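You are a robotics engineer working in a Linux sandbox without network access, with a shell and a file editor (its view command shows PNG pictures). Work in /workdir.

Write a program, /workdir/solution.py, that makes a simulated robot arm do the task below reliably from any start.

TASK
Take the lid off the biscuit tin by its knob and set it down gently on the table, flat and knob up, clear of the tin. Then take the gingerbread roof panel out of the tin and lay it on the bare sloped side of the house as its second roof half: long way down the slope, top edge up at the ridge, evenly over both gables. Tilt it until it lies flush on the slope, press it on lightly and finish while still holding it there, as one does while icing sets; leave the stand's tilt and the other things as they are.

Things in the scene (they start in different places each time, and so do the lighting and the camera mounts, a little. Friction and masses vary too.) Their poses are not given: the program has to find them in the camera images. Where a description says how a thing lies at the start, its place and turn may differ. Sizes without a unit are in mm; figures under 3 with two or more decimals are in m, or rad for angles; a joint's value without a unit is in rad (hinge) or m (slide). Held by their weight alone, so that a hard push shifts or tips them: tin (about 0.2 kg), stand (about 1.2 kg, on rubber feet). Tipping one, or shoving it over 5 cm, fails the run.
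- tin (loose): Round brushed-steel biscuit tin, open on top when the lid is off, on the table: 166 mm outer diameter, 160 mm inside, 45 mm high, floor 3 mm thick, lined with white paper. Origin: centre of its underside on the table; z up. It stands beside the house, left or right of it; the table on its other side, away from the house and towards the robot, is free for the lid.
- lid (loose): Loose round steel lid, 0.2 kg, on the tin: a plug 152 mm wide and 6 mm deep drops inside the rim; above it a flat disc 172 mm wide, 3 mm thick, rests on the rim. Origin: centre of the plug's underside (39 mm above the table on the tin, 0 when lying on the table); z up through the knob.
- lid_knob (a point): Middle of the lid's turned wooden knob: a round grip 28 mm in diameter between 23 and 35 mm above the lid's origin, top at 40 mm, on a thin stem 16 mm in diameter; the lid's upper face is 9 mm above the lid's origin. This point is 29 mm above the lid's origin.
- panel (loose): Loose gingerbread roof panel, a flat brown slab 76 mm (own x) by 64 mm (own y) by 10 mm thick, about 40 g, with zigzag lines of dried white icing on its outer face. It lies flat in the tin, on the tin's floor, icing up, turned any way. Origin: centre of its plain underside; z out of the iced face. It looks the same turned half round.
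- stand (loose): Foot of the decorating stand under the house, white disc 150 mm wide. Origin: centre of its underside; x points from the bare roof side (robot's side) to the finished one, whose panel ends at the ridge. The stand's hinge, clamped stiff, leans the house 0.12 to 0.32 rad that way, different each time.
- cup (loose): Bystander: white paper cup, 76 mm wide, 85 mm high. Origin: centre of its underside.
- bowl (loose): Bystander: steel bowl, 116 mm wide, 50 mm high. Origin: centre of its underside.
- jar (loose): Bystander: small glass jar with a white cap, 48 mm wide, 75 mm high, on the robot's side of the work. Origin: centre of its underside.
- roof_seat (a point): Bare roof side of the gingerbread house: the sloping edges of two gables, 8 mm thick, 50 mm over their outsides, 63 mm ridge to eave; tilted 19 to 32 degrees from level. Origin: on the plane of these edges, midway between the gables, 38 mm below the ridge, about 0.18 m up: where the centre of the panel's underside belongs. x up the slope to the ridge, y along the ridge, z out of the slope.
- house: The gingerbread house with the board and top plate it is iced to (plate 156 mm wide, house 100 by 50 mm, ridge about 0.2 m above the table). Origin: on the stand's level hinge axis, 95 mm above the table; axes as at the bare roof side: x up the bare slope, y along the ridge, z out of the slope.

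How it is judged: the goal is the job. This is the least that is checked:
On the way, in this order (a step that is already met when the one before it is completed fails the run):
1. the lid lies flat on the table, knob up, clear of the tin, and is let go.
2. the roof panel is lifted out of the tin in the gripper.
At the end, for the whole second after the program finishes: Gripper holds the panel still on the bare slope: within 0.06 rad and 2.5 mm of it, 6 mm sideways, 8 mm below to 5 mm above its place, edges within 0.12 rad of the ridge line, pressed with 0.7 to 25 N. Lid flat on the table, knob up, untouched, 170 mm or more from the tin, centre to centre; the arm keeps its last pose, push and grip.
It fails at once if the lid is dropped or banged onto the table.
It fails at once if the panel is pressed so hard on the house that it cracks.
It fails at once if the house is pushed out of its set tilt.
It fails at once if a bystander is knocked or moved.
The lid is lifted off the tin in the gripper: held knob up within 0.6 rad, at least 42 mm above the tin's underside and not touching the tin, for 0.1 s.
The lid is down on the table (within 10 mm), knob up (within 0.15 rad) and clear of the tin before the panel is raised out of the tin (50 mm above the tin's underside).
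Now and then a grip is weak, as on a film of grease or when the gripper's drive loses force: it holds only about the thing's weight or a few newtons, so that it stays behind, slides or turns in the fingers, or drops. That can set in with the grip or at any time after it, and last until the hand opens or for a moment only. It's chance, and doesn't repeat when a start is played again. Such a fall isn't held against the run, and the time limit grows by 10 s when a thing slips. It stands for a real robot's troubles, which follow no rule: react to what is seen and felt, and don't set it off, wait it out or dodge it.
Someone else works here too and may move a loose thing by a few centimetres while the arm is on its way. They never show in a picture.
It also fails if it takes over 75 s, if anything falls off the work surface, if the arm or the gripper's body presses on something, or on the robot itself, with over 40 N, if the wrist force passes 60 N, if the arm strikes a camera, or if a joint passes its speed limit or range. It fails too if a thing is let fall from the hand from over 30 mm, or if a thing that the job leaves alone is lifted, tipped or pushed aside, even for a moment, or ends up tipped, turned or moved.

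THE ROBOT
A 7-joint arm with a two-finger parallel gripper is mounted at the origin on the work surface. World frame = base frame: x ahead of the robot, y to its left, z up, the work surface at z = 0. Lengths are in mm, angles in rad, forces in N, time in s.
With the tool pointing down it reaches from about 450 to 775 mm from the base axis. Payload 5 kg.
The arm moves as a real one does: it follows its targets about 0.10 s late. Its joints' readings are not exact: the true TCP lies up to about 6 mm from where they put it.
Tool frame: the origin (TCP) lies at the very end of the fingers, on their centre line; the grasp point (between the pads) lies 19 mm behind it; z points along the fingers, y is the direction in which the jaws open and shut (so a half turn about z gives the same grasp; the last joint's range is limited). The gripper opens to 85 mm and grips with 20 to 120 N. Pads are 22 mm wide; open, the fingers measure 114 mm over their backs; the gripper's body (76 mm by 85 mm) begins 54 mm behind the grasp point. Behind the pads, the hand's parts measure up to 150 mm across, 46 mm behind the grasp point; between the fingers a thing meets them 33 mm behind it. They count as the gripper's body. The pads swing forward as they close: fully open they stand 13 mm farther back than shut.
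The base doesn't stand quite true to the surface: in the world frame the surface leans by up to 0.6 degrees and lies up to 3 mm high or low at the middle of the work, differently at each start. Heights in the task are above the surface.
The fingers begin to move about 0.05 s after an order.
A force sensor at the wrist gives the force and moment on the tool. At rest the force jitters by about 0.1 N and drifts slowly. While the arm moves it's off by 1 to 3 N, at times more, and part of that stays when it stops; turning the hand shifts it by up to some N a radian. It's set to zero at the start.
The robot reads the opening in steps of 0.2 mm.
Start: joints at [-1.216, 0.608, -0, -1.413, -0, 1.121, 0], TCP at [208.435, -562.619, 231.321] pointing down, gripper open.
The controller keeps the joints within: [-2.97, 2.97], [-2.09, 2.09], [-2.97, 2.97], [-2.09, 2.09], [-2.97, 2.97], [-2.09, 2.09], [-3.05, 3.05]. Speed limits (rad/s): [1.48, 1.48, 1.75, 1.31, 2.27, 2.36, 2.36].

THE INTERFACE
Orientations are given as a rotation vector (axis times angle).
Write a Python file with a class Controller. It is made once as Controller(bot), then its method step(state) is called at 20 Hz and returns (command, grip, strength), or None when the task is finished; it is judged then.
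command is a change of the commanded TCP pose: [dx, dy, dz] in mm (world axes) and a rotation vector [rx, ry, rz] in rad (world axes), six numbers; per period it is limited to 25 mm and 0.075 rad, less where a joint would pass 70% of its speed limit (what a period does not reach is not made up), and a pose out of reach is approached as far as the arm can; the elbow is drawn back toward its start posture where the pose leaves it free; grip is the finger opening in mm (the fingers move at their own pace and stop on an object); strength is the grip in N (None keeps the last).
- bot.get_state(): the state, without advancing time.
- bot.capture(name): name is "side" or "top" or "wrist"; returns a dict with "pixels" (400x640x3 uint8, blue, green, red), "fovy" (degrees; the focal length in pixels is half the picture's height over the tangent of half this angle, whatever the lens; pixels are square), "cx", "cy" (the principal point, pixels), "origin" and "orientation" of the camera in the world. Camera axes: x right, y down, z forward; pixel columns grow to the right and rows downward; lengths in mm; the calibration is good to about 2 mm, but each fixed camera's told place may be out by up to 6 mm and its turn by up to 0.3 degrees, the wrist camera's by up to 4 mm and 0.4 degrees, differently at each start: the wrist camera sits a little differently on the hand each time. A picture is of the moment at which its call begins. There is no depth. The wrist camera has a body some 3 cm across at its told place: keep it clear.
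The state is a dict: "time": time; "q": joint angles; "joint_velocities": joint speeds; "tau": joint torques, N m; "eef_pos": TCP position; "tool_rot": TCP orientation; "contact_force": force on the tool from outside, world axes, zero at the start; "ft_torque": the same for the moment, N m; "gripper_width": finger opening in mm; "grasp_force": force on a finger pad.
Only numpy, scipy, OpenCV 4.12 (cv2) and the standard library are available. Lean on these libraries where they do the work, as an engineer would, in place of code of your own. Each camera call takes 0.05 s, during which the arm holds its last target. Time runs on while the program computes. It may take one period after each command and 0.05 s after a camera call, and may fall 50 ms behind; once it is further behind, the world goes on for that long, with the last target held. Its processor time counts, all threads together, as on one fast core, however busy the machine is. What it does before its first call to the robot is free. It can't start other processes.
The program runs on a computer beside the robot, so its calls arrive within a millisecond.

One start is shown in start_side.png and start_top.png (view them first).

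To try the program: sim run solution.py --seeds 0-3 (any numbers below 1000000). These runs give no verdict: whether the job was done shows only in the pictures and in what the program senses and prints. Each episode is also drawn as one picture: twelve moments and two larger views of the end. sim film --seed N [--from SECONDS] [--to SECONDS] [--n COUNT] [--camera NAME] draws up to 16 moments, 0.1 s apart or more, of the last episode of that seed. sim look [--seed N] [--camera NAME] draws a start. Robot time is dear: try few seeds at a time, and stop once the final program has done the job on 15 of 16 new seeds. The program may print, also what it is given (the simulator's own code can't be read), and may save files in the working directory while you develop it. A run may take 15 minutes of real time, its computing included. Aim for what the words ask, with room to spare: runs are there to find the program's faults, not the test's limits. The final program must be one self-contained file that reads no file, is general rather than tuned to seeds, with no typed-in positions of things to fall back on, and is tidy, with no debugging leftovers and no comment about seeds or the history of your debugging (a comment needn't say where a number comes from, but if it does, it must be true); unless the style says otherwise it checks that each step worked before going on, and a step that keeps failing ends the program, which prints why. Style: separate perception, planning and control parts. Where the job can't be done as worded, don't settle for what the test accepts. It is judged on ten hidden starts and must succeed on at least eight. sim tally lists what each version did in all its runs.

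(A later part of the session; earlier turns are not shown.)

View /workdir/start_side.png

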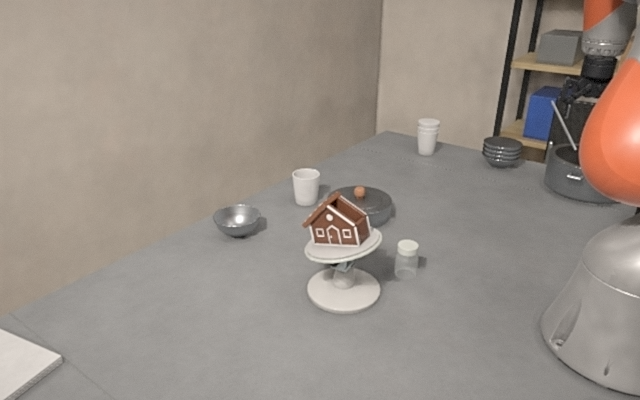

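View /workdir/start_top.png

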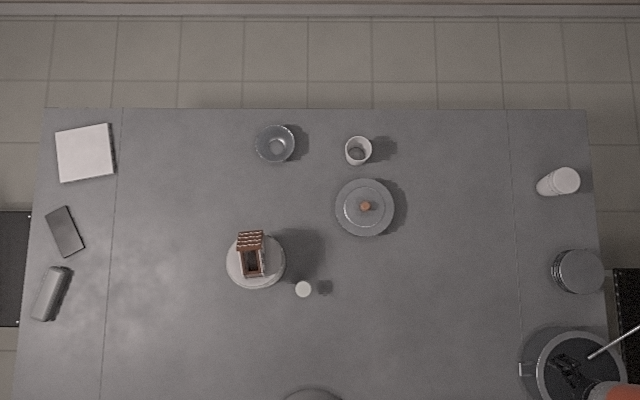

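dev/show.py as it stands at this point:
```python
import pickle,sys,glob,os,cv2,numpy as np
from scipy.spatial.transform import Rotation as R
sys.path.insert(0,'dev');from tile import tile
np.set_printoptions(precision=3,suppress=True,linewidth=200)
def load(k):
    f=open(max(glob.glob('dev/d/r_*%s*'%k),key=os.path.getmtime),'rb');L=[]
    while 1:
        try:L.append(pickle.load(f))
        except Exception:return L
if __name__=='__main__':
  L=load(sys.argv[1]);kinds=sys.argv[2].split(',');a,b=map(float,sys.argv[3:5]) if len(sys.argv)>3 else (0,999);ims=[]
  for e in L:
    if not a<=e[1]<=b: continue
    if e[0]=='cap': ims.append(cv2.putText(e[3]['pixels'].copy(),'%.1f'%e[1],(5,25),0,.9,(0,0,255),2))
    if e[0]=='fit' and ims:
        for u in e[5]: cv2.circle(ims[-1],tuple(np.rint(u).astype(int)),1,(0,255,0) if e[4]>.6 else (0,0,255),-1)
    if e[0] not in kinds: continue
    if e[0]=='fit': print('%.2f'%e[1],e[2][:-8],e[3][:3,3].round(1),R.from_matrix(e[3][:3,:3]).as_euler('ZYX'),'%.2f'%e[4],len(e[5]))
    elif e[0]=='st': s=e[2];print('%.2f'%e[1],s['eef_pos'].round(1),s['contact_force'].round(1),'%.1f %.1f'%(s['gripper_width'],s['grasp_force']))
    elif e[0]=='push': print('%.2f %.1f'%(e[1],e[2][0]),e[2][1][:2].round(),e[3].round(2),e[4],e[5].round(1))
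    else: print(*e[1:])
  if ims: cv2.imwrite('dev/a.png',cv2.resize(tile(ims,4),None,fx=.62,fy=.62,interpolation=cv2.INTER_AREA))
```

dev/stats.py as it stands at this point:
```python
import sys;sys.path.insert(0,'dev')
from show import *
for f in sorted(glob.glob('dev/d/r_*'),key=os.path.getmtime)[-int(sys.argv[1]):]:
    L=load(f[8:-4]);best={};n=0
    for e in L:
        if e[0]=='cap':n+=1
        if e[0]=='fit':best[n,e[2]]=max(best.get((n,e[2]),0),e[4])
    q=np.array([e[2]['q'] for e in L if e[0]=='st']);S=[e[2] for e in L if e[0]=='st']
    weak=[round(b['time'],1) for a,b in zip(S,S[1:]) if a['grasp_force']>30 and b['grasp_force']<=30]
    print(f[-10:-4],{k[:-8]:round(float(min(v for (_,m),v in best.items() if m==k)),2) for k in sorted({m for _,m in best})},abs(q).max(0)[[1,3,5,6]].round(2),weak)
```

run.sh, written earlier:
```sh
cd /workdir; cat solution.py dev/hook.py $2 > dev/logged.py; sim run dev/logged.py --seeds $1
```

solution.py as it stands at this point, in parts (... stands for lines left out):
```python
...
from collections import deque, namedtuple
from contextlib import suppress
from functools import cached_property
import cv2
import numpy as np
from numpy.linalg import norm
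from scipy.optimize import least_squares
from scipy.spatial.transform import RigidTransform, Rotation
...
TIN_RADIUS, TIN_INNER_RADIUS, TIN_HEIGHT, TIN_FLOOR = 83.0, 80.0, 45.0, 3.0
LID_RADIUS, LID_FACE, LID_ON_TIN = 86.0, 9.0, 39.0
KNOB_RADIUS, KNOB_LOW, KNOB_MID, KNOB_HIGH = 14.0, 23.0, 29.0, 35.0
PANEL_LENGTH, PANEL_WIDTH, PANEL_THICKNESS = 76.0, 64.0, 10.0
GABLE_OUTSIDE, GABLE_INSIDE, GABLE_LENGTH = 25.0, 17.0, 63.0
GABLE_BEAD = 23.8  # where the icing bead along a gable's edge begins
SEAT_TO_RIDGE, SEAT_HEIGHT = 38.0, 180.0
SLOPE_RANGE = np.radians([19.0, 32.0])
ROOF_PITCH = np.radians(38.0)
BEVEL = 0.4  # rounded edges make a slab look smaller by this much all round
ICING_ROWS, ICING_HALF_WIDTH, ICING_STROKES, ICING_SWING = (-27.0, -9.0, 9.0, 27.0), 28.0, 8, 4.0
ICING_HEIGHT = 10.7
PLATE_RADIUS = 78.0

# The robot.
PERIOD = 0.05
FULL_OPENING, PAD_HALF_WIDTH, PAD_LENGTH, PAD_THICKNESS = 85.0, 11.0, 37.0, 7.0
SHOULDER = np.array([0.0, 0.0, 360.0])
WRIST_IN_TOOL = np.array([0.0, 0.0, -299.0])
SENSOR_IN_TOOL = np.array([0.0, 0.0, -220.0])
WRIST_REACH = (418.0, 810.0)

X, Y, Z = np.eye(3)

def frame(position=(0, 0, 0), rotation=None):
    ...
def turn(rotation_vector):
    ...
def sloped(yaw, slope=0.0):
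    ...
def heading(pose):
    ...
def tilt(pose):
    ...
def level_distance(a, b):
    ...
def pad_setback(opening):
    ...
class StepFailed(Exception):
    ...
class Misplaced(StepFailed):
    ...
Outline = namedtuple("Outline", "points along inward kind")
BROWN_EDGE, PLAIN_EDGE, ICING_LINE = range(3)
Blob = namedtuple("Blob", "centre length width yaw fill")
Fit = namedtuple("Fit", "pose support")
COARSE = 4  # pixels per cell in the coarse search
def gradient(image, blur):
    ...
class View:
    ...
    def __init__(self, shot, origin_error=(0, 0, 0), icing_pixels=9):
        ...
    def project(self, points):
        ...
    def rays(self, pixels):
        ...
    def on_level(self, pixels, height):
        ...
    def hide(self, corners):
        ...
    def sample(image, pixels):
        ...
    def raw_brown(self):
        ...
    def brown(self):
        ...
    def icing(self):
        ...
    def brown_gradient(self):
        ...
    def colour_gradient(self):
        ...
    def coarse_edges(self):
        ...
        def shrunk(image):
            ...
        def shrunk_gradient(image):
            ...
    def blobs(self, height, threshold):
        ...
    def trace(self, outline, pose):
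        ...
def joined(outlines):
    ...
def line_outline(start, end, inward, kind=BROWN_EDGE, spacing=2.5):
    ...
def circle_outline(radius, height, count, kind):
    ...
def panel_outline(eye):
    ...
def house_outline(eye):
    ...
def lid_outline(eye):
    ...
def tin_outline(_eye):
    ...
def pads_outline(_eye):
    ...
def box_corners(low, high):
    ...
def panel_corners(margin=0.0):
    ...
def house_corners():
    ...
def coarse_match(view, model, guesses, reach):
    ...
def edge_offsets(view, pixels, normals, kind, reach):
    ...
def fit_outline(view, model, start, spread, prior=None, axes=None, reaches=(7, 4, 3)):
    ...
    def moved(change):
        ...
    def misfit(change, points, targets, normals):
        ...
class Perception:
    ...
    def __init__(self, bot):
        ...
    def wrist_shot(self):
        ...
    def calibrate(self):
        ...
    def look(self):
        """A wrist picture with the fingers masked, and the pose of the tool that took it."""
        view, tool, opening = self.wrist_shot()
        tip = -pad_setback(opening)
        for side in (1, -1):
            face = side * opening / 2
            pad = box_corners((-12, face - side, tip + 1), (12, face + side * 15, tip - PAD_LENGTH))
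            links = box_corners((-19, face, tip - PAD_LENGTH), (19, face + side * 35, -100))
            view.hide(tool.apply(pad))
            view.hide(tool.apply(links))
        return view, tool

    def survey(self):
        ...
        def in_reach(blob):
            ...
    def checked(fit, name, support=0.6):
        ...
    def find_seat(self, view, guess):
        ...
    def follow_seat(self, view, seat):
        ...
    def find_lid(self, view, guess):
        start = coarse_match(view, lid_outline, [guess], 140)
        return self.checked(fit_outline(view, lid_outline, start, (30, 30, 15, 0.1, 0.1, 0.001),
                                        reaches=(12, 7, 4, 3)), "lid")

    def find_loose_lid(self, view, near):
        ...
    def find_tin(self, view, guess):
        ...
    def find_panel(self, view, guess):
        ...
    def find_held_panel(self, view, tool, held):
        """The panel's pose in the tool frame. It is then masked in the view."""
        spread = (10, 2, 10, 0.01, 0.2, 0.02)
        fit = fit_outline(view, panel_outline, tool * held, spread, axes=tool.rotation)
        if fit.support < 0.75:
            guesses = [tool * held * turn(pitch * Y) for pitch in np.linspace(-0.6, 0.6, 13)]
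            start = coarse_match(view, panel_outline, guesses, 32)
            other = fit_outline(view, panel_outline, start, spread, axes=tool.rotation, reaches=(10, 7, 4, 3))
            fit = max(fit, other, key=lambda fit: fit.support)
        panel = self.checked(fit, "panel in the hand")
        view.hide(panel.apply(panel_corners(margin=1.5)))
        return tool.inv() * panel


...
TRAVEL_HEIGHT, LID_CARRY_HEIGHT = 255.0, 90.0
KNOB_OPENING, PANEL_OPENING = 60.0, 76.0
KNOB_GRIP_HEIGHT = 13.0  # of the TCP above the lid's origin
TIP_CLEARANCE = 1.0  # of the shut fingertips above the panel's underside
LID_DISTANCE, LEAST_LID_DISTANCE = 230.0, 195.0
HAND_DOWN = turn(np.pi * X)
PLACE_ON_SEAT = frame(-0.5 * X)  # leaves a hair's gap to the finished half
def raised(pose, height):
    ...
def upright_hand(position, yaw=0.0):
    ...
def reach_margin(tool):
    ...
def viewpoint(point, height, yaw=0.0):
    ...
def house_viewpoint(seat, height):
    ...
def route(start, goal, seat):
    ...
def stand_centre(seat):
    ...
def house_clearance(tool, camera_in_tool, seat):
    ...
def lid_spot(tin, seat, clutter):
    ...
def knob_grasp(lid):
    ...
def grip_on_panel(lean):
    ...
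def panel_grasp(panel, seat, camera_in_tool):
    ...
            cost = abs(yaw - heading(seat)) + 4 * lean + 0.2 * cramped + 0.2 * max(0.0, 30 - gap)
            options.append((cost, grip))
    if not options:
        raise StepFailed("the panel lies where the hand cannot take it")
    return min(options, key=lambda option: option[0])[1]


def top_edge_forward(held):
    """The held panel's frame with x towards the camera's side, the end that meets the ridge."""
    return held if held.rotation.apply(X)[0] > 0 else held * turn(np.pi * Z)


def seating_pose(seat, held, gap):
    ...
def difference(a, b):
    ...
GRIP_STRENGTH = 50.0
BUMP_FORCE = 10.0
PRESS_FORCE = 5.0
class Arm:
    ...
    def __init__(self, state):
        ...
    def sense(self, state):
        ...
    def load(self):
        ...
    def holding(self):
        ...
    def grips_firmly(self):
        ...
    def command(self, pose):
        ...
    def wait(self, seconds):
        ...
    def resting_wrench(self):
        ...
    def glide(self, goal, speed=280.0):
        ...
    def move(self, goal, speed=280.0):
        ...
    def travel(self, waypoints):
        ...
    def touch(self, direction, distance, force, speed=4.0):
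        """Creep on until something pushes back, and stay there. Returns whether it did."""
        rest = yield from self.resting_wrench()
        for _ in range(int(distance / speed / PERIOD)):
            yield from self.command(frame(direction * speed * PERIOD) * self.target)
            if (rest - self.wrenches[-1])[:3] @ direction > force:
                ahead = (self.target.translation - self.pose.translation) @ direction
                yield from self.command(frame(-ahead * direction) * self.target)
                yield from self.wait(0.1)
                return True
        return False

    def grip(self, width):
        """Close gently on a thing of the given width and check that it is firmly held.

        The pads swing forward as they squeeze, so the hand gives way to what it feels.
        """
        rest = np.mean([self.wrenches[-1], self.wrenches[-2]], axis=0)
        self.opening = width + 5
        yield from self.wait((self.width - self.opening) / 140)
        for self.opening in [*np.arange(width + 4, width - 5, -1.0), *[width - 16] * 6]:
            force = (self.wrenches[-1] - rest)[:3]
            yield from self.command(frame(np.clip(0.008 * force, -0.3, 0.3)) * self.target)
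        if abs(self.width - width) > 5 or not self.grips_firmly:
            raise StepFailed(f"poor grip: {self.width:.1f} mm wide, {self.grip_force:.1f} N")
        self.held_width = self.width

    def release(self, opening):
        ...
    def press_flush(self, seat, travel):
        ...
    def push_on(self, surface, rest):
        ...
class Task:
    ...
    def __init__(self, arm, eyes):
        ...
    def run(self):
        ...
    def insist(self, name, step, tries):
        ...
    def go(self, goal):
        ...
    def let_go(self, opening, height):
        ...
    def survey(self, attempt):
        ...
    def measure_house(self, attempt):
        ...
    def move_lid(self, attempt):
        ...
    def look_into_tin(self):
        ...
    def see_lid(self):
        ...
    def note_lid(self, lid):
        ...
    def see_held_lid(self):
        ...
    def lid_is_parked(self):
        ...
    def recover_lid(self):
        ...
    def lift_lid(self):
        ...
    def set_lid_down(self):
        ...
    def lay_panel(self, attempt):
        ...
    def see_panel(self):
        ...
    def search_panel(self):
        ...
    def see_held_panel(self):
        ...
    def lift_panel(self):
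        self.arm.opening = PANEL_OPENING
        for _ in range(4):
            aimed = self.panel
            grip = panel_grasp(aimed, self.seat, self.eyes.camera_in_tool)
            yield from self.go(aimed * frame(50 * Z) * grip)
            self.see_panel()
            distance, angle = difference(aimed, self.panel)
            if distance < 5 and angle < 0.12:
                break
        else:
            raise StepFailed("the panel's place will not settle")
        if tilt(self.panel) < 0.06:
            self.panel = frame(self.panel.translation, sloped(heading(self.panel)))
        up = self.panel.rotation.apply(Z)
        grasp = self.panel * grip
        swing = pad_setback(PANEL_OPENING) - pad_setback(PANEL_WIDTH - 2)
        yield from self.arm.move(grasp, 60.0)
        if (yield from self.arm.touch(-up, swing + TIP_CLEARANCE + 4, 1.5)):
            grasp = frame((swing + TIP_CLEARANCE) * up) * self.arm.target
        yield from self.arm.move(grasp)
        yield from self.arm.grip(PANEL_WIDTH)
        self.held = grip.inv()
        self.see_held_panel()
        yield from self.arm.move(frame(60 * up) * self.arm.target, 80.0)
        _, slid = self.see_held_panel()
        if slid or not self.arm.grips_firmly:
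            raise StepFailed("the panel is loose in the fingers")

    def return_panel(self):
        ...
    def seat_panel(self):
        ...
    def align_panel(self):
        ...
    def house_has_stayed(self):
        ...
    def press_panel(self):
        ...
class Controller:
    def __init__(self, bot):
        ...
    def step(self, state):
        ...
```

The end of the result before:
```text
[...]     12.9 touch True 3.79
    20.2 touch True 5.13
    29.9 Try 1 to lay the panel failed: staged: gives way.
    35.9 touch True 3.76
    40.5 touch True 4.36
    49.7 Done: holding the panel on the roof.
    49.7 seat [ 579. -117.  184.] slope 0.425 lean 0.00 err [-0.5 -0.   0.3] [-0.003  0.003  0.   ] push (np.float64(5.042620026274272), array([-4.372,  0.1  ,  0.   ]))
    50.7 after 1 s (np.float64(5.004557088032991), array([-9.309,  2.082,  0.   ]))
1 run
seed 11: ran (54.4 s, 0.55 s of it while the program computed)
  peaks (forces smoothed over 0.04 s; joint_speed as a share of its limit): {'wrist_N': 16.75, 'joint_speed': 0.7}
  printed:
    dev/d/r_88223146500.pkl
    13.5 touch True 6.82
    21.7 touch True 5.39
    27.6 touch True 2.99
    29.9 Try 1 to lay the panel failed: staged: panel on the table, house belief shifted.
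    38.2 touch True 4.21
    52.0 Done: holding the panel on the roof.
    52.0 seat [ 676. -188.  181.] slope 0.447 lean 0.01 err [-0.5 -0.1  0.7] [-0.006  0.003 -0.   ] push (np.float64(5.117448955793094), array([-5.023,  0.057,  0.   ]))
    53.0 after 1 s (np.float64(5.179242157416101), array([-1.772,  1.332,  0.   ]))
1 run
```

```bash
cd /workdir; python3 dev/show.py 912946 st,fit 23.9 25.4 | awk 'NR%2||/panel/'; python3 dev/show.py 453043 st 23.9 25.4 | awk 'NR%3==0'; python3 dev/show.py 141994 fit 12 26; (for s in 25 37 39 45; do bash dev/run.sh $s & sleep 2; done; wait) | grep -v 'drawn\|printed\|1 run'; python3 dev/stats.py 4
```

View /workdir/dev/a.png

```text
23.94 [653.4 -56.6 254.9] [-2.1 -1.  -1.5] 62.5 54.4
24.04 [655.2 -61.3 254.9] [-2.2 -1.3 -1.1] 62.5 54.4
24.14 [655.8 -62.4 252.5] [-2.3 -1.   0.8] 63.5 18.5
24.24 [655.9 -62.5 243.6] [-2.3 -0.7 -0.5] 63.9 3.2
24.34 [655.9 -62.4 231.2] [-2.5 -0.6 -0.9] 61.9 56.2
24.44 [655.8 -62.5 220.3] [-2.6 -0.4 -3.1] 61.9 56.2
24.54 [655.6 -62.5 215.4] [-2.5 -0.5 -2. ] 61.9 56.2
24.64 [655.8 -62.4 214.8] [-2.4 -0.4 -1.3] 61.9 56.2
24.69 panel [652.5 -62.1 216.1] [ 3.021  0.516 -0.01 ] 0.96 187
24.69 house [671.3 -65.  184.6] [-0.121 -0.491  0.002] 0.99 201
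24.79 [655.8 -62.4 214.8] [-2.6 -0.5 -1.1] 61.9 56.2
24.89 [656.2 -62.5 214.1] [-2.5 -0.5 -0.8] 61.9 56.2
24.99 [657.8 -62.8 211.5] [-2.3 -0.8 -1. ] 61.9 56.2
25.09 [660.3 -63.2 207. ] [-2.  0. -1.] 61.9 56.2
25.19 [663.4 -63.6 201.6] [-2.  -0.2 -0.6] 61.9 56.2
25.29 [666.6 -64.2 196.1] [-2.1 -0.2 -0.9] 61.9 56.2
25.39 [669.4 -64.6 191.1] [-2.  -0.7 -1.6] 61.9 56.2
24.02 [ 665.8 -203.1   56.7] [-1.2 -4.1 -2. ] 62.3 54.4
24.18 [ 665.8 -203.    74.7] [-0.8 -3.7 -1.2] 63.9 2.1
24.32 [ 665.9 -203.1  107.6] [-1.2 -3.2 -1.3] 60.7 54.0
24.48 [ 666.1 -203.2  148.5] [-0.1 -3.3 -1.9] 60.7 54.0
24.62 [ 666.2 -203.2  190.5] [-0.3 -3.1 -0.6] 60.7 54.0
24.77 [ 666.2 -203.2  226.4] [-0.2 -3.   1. ] 60.7 54.0
24.93 [ 666.2 -203.2  249.2] [-0.7 -3.5  1.5] 60.7 54.0
25.07 [ 666.  -202.   254.8] [-0.2 -4.3 -0.3] 60.7 54.0
25.23 [ 665.6 -193.   254.9] [-0.5 -4.9 -0.4] 60.7 54.0
25.38 [ 664.9 -175.   254.9] [-0.8 -4.3 -0.4] 60.7 54.0
15.22 lid [478.7 156.   29.4] [ 0.009 -0.213 -0.283] 0.98 120
15.32 lid [478.7 156.   29.4] [ 0.041 -0.203 -0.289] 0.98 120
15.41 lid [478.7 156.   29.4] [ 0.041 -0.203 -0.289] 0.98 120
16.76 lid [478.3 155.3  29.5] [ 0.009 -0.214 -0.284] 1.00 103
17.66 lid [478.9 154.9  28.8] [ 0.01  -0.266 -0.288] 0.92 90
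19.76 lid [478.3 155.   90.8] [ 0.008 -0.226 -0.282] 0.96 69
21.11 lid [420.6 237.8  91.8] [-0.026 -0.001 -0.005] 0.96 70
22.01 lid [420.5 237.8  24. ] [-0.026 -0.    -0.007] 0.99 70
25.81 lid [420.6 238.4   2.8] [-0.025  0.016  0.013] 0.97 120
seed 37: ran (33.32 s, 0.32 s of it while the program computed)
  peaks (forces smoothed over 0.04 s; joint_speed as a share of its limit): {'wrist_N': 15.91, 'joint_speed': 0.47}
    dev/d/r_88444397384.pkl
    13.7 touch True 4.4
    20.3 touch True 4.41
    30.9 Done: holding the panel on the roof.
    30.9 seat [627.  50. 182.] slope 0.411 lean 0.01 err [-0.5  0.1  1. ] [-0.009  0.003 -0.001] push (np.float64(5.0078381629375075), array([-2.765,  3.746,  0.   ]))
    31.9 after 1 s (np.float64(4.953551632322343), array([-3.91 ,  2.296,  0.   ]))
seed 25: ran (34.01 s, 0.41 s of it while the program computed)
  peaks (forces smoothed over 0.04 s; joint_speed as a share of its limit): {'wrist_N': 21.84, 'joint_speed': 0.47}
    dev/d/r_88442533363.pkl
    13.9 touch True 6.78
    20.7 touch True 4.0
    31.6 Done: holding the panel on the roof.
    31.6 seat [609. -98. 185.] slope 0.378 lean 0.02 err [-0.4  0.1  0.1] [ 0.004  0.007 -0.   ] push (np.float64(5.088557113030118), array([-2.888, -0.217,  0.   ]))
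    32.6 after 1 s (np.float64(5.026608569610071), array([ 1.856, -2.833,  0.   ]))
seed 39: ran (35.05 s, 0.3 s of it while the program computed)
  peaks (forces smoothed over 0.04 s; joint_speed as a share of its limit): {'wrist_N': 13.48, 'joint_speed': 0.51}
    dev/d/r_88446402517.pkl
    15.2 touch True 8.99
    22.7 touch True 3.95
    32.6 Done: holding the panel on the roof.
    32.6 seat [644. 169. 187.] slope 0.349 lean 0.02 err [-0.4  0.1  0.2] [0.006 0.005 0.001] push (np.float64(5.2747288421852785), array([-13.329,  -0.138,   0.   ]))
    33.6 after 1 s (np.float64(5.207943740065669), array([-7.193, -7.737,  0.   ]))
seed 45: ran (32.21 s, 0.31 s of it while the program computed)
  peaks (forces smoothed over 0.04 s; joint_speed as a share of its limit): {'wrist_N': 13.95, 'joint_speed': 0.54}
    dev/d/r_88448533697.pkl
    13.4 touch True 4.85
    20.5 touch True 4.73
    29.8 Done: holding the panel on the roof.
    29.8 seat [ 539. -249.  186.] slope 0.367 lean 0.00 err [-0.6  0.   0.6] [-0.004 -0.001 -0.   ] push (np.float64(4.951291271523601), array([-1.211,  6.953,  0.   ]))
    30.8 after 1 s (np.float64(5.166461482586311), array([-3.676,  8.464,  0.   ]))
533363 {'house': 0.97, 'lid': 0.9, 'pads': 0.82, 'panel': 0.83, 'tin': 0.69} [0.89 1.87 1.28 0.66] [14.0]
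397384 {'house': 0.97, 'lid': 0.96, 'pads': 0.74, 'panel': 0.9, 'tin': 0.77} [0.92 1.96 1.29 0.68] [13.8]
402517 {'house': 0.97, 'lid': 0.91, 'pads': 0.85, 'panel': 0.88, 'tin': 0.85} [1.   1.81 1.36 0.71] [15.3]
533697 {'house': 0.99, 'lid': 0.93, 'pads': 0.74, 'panel': 0.88, 'tin': 0.82} [0.98 1.79 1.26 0.89] [13.5]
```

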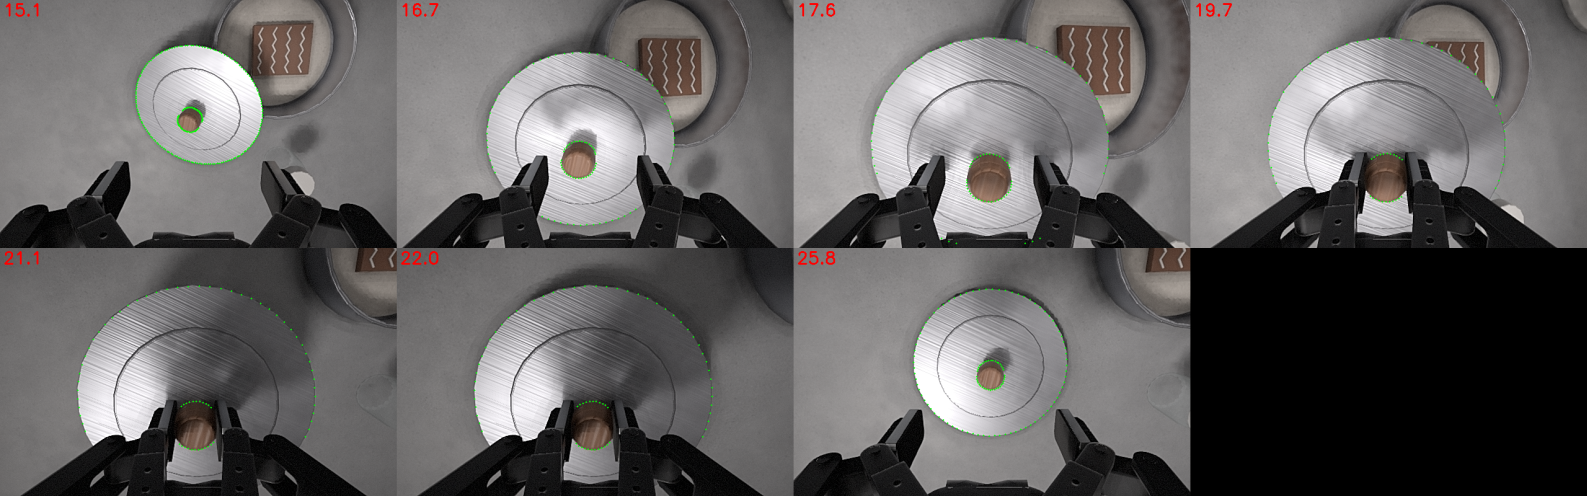

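```bash
cd /workdir; python3 - <<'E'
exec(open('dev/ed.py').read())
rep("            view.hide(tool.apply(links))\n","            view.hide(tool.apply(links))\n        view.hide(tool.apply(box_corners((-23, -40, -68), (23, 40, -100))))\n")
rep("with the fingers masked","with the hand masked")
rep('''def top_edge_forward''','''def fingers_clear_of_tin(tool, tin):
    """Whether both fingers, open for the panel, pass well inside or well outside the tin's wall."""
    backs = tool.apply(np.outer([1, -1], (PANEL_OPENING / 2 + FINGER_THICKNESS) * Y))
    radii = norm(backs[:, :2] - tin.translation[:2], axis=1)
    return radii.max() < TIN_INNER_RADIUS - 4 or radii.min() > TIN_RADIUS + 15


def top_edge_forward''')
rep("SHOULDER =","FINGER_THICKNESS = 15.0\nSHOULDER =")
rep("pad = box_corners((-12, face - side, tip + 1), (12, face + side * 15, tip - PAD_LENGTH))","pad = box_corners((-12, face - side, tip + 1),\n                              (12, face + side * FINGER_THICKNESS, tip - PAD_LENGTH))")
rep("move(grasp, 60.0)","move(grasp, 60.0 if fingers_clear_of_tin(grasp, self.tin) else 10.0)")
rep('reaches=(12, 7, 4, 3)), "lid")','reaches=(12, 7, 4, 3)), "lid", 0.5)')
rep('''        for self.opening in [*np.arange(width + 4, width - 5, -1.0), *[width - 16] * 6]:
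''','''        for opening in [*np.arange(width + 4, width - 5, -1.0), *[width - 16] * 6]:
            self.opening = float(opening)
''')
rep('"""Creep on until something pushes back, and stay there. Returns whether it did."""','"""Creep on until something pushes back, and stop there. Returns whether it did."""')
rep("panel_corners(margin=1.5)","panel_corners(margin=1.5)")
save()
import sys;sys.path.insert(0,'dev')
from show import *
S=[e[2] for e in load('533363') if e[0]=='st']
for t in S:
    if np.linalg.norm(t['contact_force'])>11: print(round(t['time'],2),t['eef_pos'].round(1),t['contact_force'].round(1),t['gripper_width'])
E
python3 -m pyflakes solution.py; awk 'length>112' solution.py; sed -n '/- Control$/,$p' solution.py
```

```text
20.61 [491.3  57.7  -6.8] [-1.9 -0.2 13. ] 75.96
21.56 [491.3  57.7  -1.3] [-3.9 -0.5 19.8] 62.82
21.61 [491.3  57.7  -1.3] [-3.8 -0.6 19.7] 62.64
21.66 [491.3  57.7  -1.2] [-2.6 -0.3 14.8] 62.46
        fits = [fit_outline(view, house_outline, pose, (3, 3, 0.1, 0.001, 0.001, 0.02)) for pose in (seat, start)]
            lid = frame([*self.lid.translation[:2], table + gap + LID_RADIUS * min(tilt(self.lid), 0.06) / 2], rotation)
# --------------------------------------------------------------------- Control

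GRIP_STRENGTH = 50.0
BUMP_FORCE = 10.0
PRESS_FORCE = 5.0


class Arm:
    """Motions, written as generators that yield one command per period."""

    def __init__(self, state):
        self.opening = FULL_OPENING
        self.held_width = None
        self.wrenches = deque(maxlen=6)
        self.sense(state)
        self.target = self.pose
        self.free_force = self.wrenches[-1][:3].copy()

    def sense(self, state):
        self.pose = frame(state["eef_pos"], Rotation.from_rotvec(state["tool_rot"]))
        self.width, self.grip_force = state["gripper_width"], state["grasp_force"]
        self.wrenches.append(np.concatenate([state["contact_force"], 1000 * np.array(state["ft_torque"])]))

    @property
    def load(self):
        """The force on the tool, less the sensor's wandering reading in free air."""
        return self.wrenches[-1][:3] - self.free_force

    @property
    def holding(self):
        return self.held_width is not None

    @property
    def grips_firmly(self):
        return self.grip_force > GRIP_STRENGTH / 3

    def command(self, pose):
        if self.holding and self.width < self.held_width - 5:
            self.held_width = None
            raise StepFailed("it slipped out of the fingers")
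        change = np.concatenate([pose.translation - self.target.translation,
                                 (pose.rotation * self.target.rotation.inv()).as_rotvec()])
        self.target = pose
        yield change

    def wait(self, seconds):
        for _ in range(round(seconds / PERIOD)):
            yield from self.command(self.target)

    def resting_wrench(self):
        yield from self.wait(self.wrenches.maxlen * PERIOD)
        return np.mean(self.wrenches, axis=0)

    def glide(self, goal, speed=280.0):
        """A smooth straight move at a mean speed, which backs away from anything it meets."""
        start = self.target
        shift = goal.translation - start.translation
        spin = (goal.rotation * start.rotation.inv()).as_rotvec()
        seconds = max(norm(shift) / speed, np.sqrt(norm(shift) / 200), norm(spin) / 0.8,
                      np.sqrt(norm(spin) / 0.3), 0.15)
        shares = np.linspace(0, 1, int(np.ceil(seconds / PERIOD)) + 1)[1:]
        limit = BUMP_FORCE + norm(self.load)
        for share in shares ** 2 * (3 - 2 * shares):
            yield from self.command(frame(start.translation + share * shift,
                                          Rotation.from_rotvec(share * spin) * start.rotation))
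            if norm(self.load) > limit:
                yield from self.command(frame(1.5 * self.load / norm(self.load)) * self.pose)
                yield from self.wait(0.3)
                self.target = self.pose
                raise StepFailed("the hand met something on its way")
            self.free_force += np.clip(0.2 * self.load, -0.3, 0.3)

    def move(self, goal, speed=280.0):
        """Glide, come to rest, and make up what the joints' speed limits cut off."""
        for _ in range(3):
            yield from self.glide(goal, speed)
            yield from self.wait(0.2)
            distance, angle = difference(self.pose, goal)
            if distance < 0.5 and angle < 0.004:
                return
            self.target = self.pose
        if distance > 3 or angle > 0.02:
            raise StepFailed("the arm does not reach its target")

    def travel(self, waypoints):
        for waypoint in waypoints[:-1]:
            yield from self.glide(waypoint)
        yield from self.move(waypoints[-1])

    def touch(self, direction, distance, force, speed=4.0):
        """Creep on until something pushes back, and stop there. Returns whether it did."""
        rest = yield from self.resting_wrench()
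        for _ in range(int(distance / speed / PERIOD)):
            yield from self.command(frame(direction * speed * PERIOD) * self.target)
            if (rest - self.wrenches[-1])[:3] @ direction > force:
                ahead = (self.target.translation - self.pose.translation) @ direction
                yield from self.command(frame(-ahead * direction) * self.target)
                yield from self.wait(0.1)
                return True
        return False

    def grip(self, width):
        """Close gently on a thing of the given width and check that it is firmly held.

        The pads swing forward as they squeeze, so the hand gives way to what it feels.
        """
        rest = np.mean([self.wrenches[-1], self.wrenches[-2]], axis=0)
        self.opening = width + 5
        yield from self.wait((self.width - self.opening) / 140)
        for opening in [*np.arange(width + 4, width - 5, -1.0), *[width - 16] * 6]:
            self.opening = float(opening)
            force = (self.wrenches[-1] - rest)[:3]
            yield from self.command(frame(np.clip(0.008 * force, -0.3, 0.3)) * self.target)
        if abs(self.width - width) > 5 or not self.grips_firmly:
            raise StepFailed(f"poor grip: {self.width:.1f} mm wide, {self.grip_force:.1f} N")
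        self.held_width = self.width

    def release(self, opening):
        self.held_width, self.opening = None, opening
        yield from self.wait(0.15 + abs(opening - self.width) / 130)

    def press_flush(self, seat, travel):
        """Press the panel on the slope and tilt it until the push is borne in the middle.

        Returns the wrench felt before the contact.
        """
        rest = yield from self.resting_wrench()
        start = self.target
        support = seat * frame((SEAT_TO_RIDGE - GABLE_LENGTH / 2) * X)
        half = np.array([GABLE_LENGTH / 2, GABLE_OUTSIDE, 0.0])
        tilted = np.zeros(3)
        steady = slack = 0
        for _ in range(round(7.0 / PERIOD)):
            push, centre = self.push_on(support, rest)
            advance = 0.007 * (PRESS_FORCE - push) if push > 0.7 else 0.09
            centre = np.clip(centre, -half, half)
            off_centre = centre - np.clip(centre, -0.4 * half, 0.4 * half)
            spin = np.clip(tilted + 4e-5 * np.cross(off_centre, Z), -0.04, 0.04) - tilted
            tilted += spin
            steady = steady + 1 if abs(push - PRESS_FORCE) < 1.0 and norm(spin) < 2e-4 else 0
            if steady >= 8:
                break
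            pivot = support * frame(centre)
            yield from self.command(pivot * frame(-advance * Z) * turn(spin) * pivot.inv() * self.target)
            slack = slack + 1 if push > 0.7 and not self.grips_firmly else 0
            if slack > 15 or (start.translation - self.target.translation) @ seat.rotation.apply(Z) > travel:
                raise StepFailed("the panel gives way instead of bearing on the roof")
        return rest

    def push_on(self, surface, rest):
        """The force along a surface's normal and the point in it where that force acts."""
        wrench = (self.wrenches[-1] + self.wrenches[-2]) / 2 - rest
        force, moment = surface.rotation.inv().apply(wrench.reshape(2, 3))
        moment += np.cross((surface.inv() * self.pose).apply(SENSOR_IN_TOOL), force)
        return force[2], np.cross(Z, moment) / force[2] if force[2] > 2.0 else np.zeros(3)


# ------------------------------------------------------------------------ Task

class Task:
    """The job's steps, and what is known of the things so far."""

    def __init__(self, arm, eyes):
        self.arm, self.eyes = arm, eyes
        self.seat = self.lid = self.tin = self.panel = self.held = self.clutter = None

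    def run(self):
        self.eyes.calibrate()
        try:
            yield from self.insist("survey the table", self.survey, 3)
            yield from self.insist("measure the house", self.measure_house, 3)
            yield from self.insist("move the lid", self.move_lid, 5)
            yield from self.insist("lay the panel", self.lay_panel, 6)
            print("Done: holding the panel on the roof.")
        except StepFailed as failure:
            print(f"Stopped: {failure}.")

    def insist(self, name, step, tries):
        for attempt in range(tries):
            try:
                return (yield from step(attempt))
            except StepFailed as failure:
                reason = failure
                print(f"Try {attempt + 1} to {name} failed: {reason}.")
        raise StepFailed(f"could not {name}: {reason}")

    def go(self, goal):
        yield from self.arm.travel(route(self.arm.target, goal, self.seat))

    def let_go(self, opening, height):
        """Open the hand and rise straight up to at least the given height."""
        yield from self.arm.release(opening)
        yield from self.arm.move(raised(self.arm.target, max(0.0, height - self.arm.target.translation[2])))

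    def survey(self, attempt):
        yield from self.arm.wait(0.3 * attempt)
        self.seat, self.lid, self.clutter = self.eyes.survey()
        self.tin = raised(self.lid, -LID_ON_TIN)

    def measure_house(self, attempt):
        yield from self.arm.move(house_viewpoint(self.seat, 110 + 25 * attempt))
        self.seat = self.eyes.find_seat(self.eyes.look()[0], self.seat)

    # The lid.

    def move_lid(self, attempt):
        if attempt:
            yield from self.recover_lid()
        else:
            yield from self.go(viewpoint(self.lid.translation, 110))
            self.see_lid()
        if not self.lid_is_parked():
            yield from self.lift_lid()
            spot = lid_spot(self.tin, self.seat, self.clutter)
            yield from self.arm.move(upright_hand(spot + (LID_CARRY_HEIGHT + KNOB_GRIP_HEIGHT) * Z), 200.0)
            yield from self.set_lid_down()
            yield from self.let_go(FULL_OPENING, 110)
            self.see_lid()
        yield from self.look_into_tin()
        if not self.lid_is_parked():
            raise StepFailed("the lid does not lie flat and clear of the tin")

    def look_into_tin(self):
        yield from self.go(viewpoint(self.tin.translation - 15 * X, 110))
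        self.tin = self.eyes.find_tin(self.eyes.look()[0], self.tin)

    def see_lid(self):
        self.note_lid(self.eyes.find_lid(self.eyes.look()[0], self.lid))

    def note_lid(self, lid):
        """Keep the resting lid's pose and, while it shuts the tin, the tin's too."""
        flat = tilt(lid) < 0.08
        self.lid = frame(lid.translation) if flat else lid
        if flat and abs(lid.translation[2] - self.tin.translation[2] - LID_ON_TIN) < 12:
            self.tin = frame(lid.translation - LID_ON_TIN * Z)

    def see_held_lid(self):
        view, tool = self.eyes.look()
        self.lid = self.eyes.find_lid(view, tool * self.held)
        self.held = tool.inv() * self.lid

    def lid_is_parked(self):
        return (tilt(self.lid) < 0.1 and abs(self.lid.translation[2] - self.tin.translation[2]) < 10
                and level_distance(self.lid.translation, self.tin.translation) > LEAST_LID_DISTANCE)

    def recover_lid(self):
        """Put the lid down if it is still held, and find it again."""
        if self.arm.holding:
            yield from self.arm.touch(-Z, self.arm.pose.translation[2], 3.0, 10.0)
        near = self.lid.translation if self.held is None else self.arm.pose.translation
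        self.held = None
        yield from self.let_go(FULL_OPENING, 130)
        yield from self.arm.move(viewpoint(near * [1, 1, 0], 180))
        self.note_lid(self.eyes.find_loose_lid(self.eyes.look()[0], near))

    def lift_lid(self):
        self.arm.opening = KNOB_OPENING
        for _ in range(3):
            yield from self.arm.move(raised(knob_grasp(self.lid), 45))
            self.see_lid()
            if level_distance(knob_grasp(self.lid).translation, self.arm.pose.translation) < 6:
                break
        yield from self.arm.move(knob_grasp(self.lid), 70.0)
        self.see_lid()
        if level_distance(knob_grasp(self.lid).translation, self.arm.pose.translation) > 4:
            raise StepFailed("the knob is not between the fingers")
        self.held = self.arm.pose.inv() * self.lid
        yield from self.arm.grip(2 * KNOB_RADIUS)
        yield from self.arm.move(raised(self.arm.target, LID_CARRY_HEIGHT - self.lid.translation[2]), 70.0)
        self.see_held_lid()

    def set_lid_down(self):
        table = self.tin.translation[2]
        for gap, speed in ((22.0, 110.0), (6.0, 35.0)):
            self.see_held_lid()
            levelled = Rotation.align_vectors(Z, self.lid.rotation.apply(Z))[0] * self.lid.rotation
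            rotation = levelled if tilt(self.lid) > 0.06 else self.lid.rotation
            lid = frame([*self.lid.translation[:2], table + gap + LID_RADIUS * min(tilt(self.lid), 0.06) / 2], rotation)
            yield from self.arm.move(lid * self.held.inv(), speed)
        if not (yield from self.arm.touch(-Z, 16.0, 1.5)):
            raise StepFailed("the lid did not meet the table")
        self.lid, self.held = self.arm.pose * self.held, None

    # The panel.

    def lay_panel(self, attempt):
        if attempt and not self.arm.holding:
            yield from self.search_panel()
        else:
            if self.arm.holding:
                yield from self.return_panel()
            self.panel = raised(self.tin, TIN_FLOOR)
            self.see_panel()
        yield from self.lift_panel()
        try:
            yield from self.seat_panel()
        except Misplaced:
            yield from self.seat_panel()

    def see_panel(self):
        view, _ = self.eyes.look()
        view.hide(self.seat.apply(house_corners()))
        self.panel = self.eyes.find_panel(view, self.panel)

    def search_panel(self):
        """Find the panel again after it was missed or lost: below the hand, then round about."""
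        below = self.arm.pose.translation * [1, 1, 0]
        places = [viewpoint(below + shift, TRAVEL_HEIGHT) for shift in (0 * X, -130 * X, 130 * Y, -130 * Y)]
        in_tin = level_distance(below, self.tin.translation) < TIN_RADIUS
        if in_tin:
            places.insert(0, viewpoint(self.tin.translation, 100, heading(self.arm.pose)))
        yield from self.let_go(PANEL_OPENING, 100 if in_tin else TRAVEL_HEIGHT)
        for place in places:
            yield from self.go(place)
            with suppress(StepFailed):
                return self.see_panel()
        raise StepFailed("the panel is nowhere to be seen lying icing up")

    def see_held_panel(self):
        """Measure the panel in the hand anew. Returns the view and whether the panel has slid."""
        view, tool = self.eyes.look()
        before, self.held = self.held, self.eyes.find_held_panel(view, tool, self.held)
        self.panel = tool * self.held
        distance, angle = difference(before, self.held)
        return view, distance > 2.0 or angle > 0.08

    def lift_panel(self):
        self.arm.opening = PANEL_OPENING
        for _ in range(4):
            aimed = self.panel
            grip = panel_grasp(aimed, self.seat, self.eyes.camera_in_tool)
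            yield from self.go(aimed * frame(50 * Z) * grip)
            self.see_panel()
            distance, angle = difference(aimed, self.panel)
            if distance < 5 and angle < 0.12:
                break
        else:
            raise StepFailed("the panel's place will not settle")
        if tilt(self.panel) < 0.06:
            self.panel = frame(self.panel.translation, sloped(heading(self.panel)))
        up = self.panel.rotation.apply(Z)
        grasp = self.panel * grip
        swing = pad_setback(PANEL_OPENING) - pad_setback(PANEL_WIDTH - 2)
        yield from self.arm.move(grasp, 60.0 if fingers_clear_of_tin(grasp, self.tin) else 10.0)
        if (yield from self.arm.touch(-up, swing + TIP_CLEARANCE + 4, 1.5)):
            grasp = frame((swing + TIP_CLEARANCE) * up) * self.arm.target
        yield from self.arm.move(grasp)
        yield from self.arm.grip(PANEL_WIDTH)
        self.held = grip.inv()
        self.see_held_panel()
        yield from self.arm.move(frame(60 * up) * self.arm.target, 80.0)
        _, slid = self.see_held_panel()
        if slid or not self.arm.grips_firmly:
            raise StepFailed("the panel is loose in the fingers")

    def return_panel(self):
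        """Put the panel back in the tin, to take it with a fresh grip."""
        yaw = heading(self.arm.pose)
        yield from self.go(viewpoint(self.tin.translation, 80, yaw))
        with suppress(StepFailed):  # the way down is guarded, so the last known poses will do
            self.tin = self.eyes.find_tin(self.see_held_panel()[0], self.tin)
        forward = top_edge_forward(self.held).rotation.apply(X)
        lean = np.clip(np.arctan2(-forward[2], forward[0]), -0.35, 0.35)
        hand = frame(rotation=sloped(yaw, -lean)) * HAND_DOWN
        tips = [side * PAD_HALF_WIDTH * X - pad_setback(self.arm.width) * Z for side in (1, -1)]
        lowest = hand.apply(np.vstack([self.held.apply(panel_corners()), tips]))[:, 2].min()
        centre = (hand * self.held).translation
        place = self.tin.translation + [-centre[0], -centre[1], TIN_FLOOR + 5 - lowest]
        yield from self.arm.glide(frame(place + 55 * Z) * hand)
        yield from self.arm.move(frame(place) * hand, 60.0)
        yield from self.arm.touch(-Z, 12.0, 1.5)
        yield from self.let_go(PANEL_OPENING, 80)

    def seat_panel(self):
        yield from self.align_panel()
        yield from self.press_panel()

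    def align_panel(self):
        """Bring the panel to just above the seat, measuring the house anew if it was moved."""
        yield from self.go(seating_pose(self.seat, self.held, 40.0))
        for _ in range(3):
            if self.house_has_stayed():
                yield from self.arm.move(seating_pose(self.seat, self.held, 3.5), 45.0)
                if self.house_has_stayed():
                    return
                yield from self.arm.glide(seating_pose(self.seat, self.held, 40.0))
            yield from self.arm.move(house_viewpoint(self.seat, 90))
            self.seat = self.eyes.find_seat(self.see_held_panel()[0], self.seat)
            yield from self.arm.move(seating_pose(self.seat, self.held, 40.0))
        raise StepFailed("the house's place will not settle")

    def house_has_stayed(self):
        """Check on house and panel from close by, and take over small corrections."""
        view, _ = self.see_held_panel()
        try:
            seat = self.eyes.follow_seat(view, self.seat)
        except StepFailed:
            return False
        distance, angle = difference(self.seat, seat)
        self.seat = seat
        return distance < 3.0 and angle < 0.04

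    def press_panel(self):
        yield from self.arm.glide(seating_pose(self.seat, self.held, 2.5))
        rest = yield from self.arm.press_flush(self.seat, 8.0)
        stayed = self.house_has_stayed()
        distance, angle = difference(self.seat * PLACE_ON_SEAT, self.arm.pose * top_edge_forward(self.held))
        if not stayed or distance > 3.5 or angle > 0.04:
            raise Misplaced("the panel does not lie true on the roof")
        yield from self.arm.wait(0.3)
        if self.arm.push_on(self.seat, rest)[0] < PRESS_FORCE / 2:
            raise StepFailed("the push on the panel fades")


class Controller:
    def __init__(self, bot):
        self.arm = Arm(bot.get_state())
        self.commands = Task(self.arm, Perception(bot)).run()

    def step(self, state):
        self.arm.sense(state)
        command = next(self.commands, None)
        return None if command is None else (command, self.arm.opening, GRIP_STRENGTH)
```

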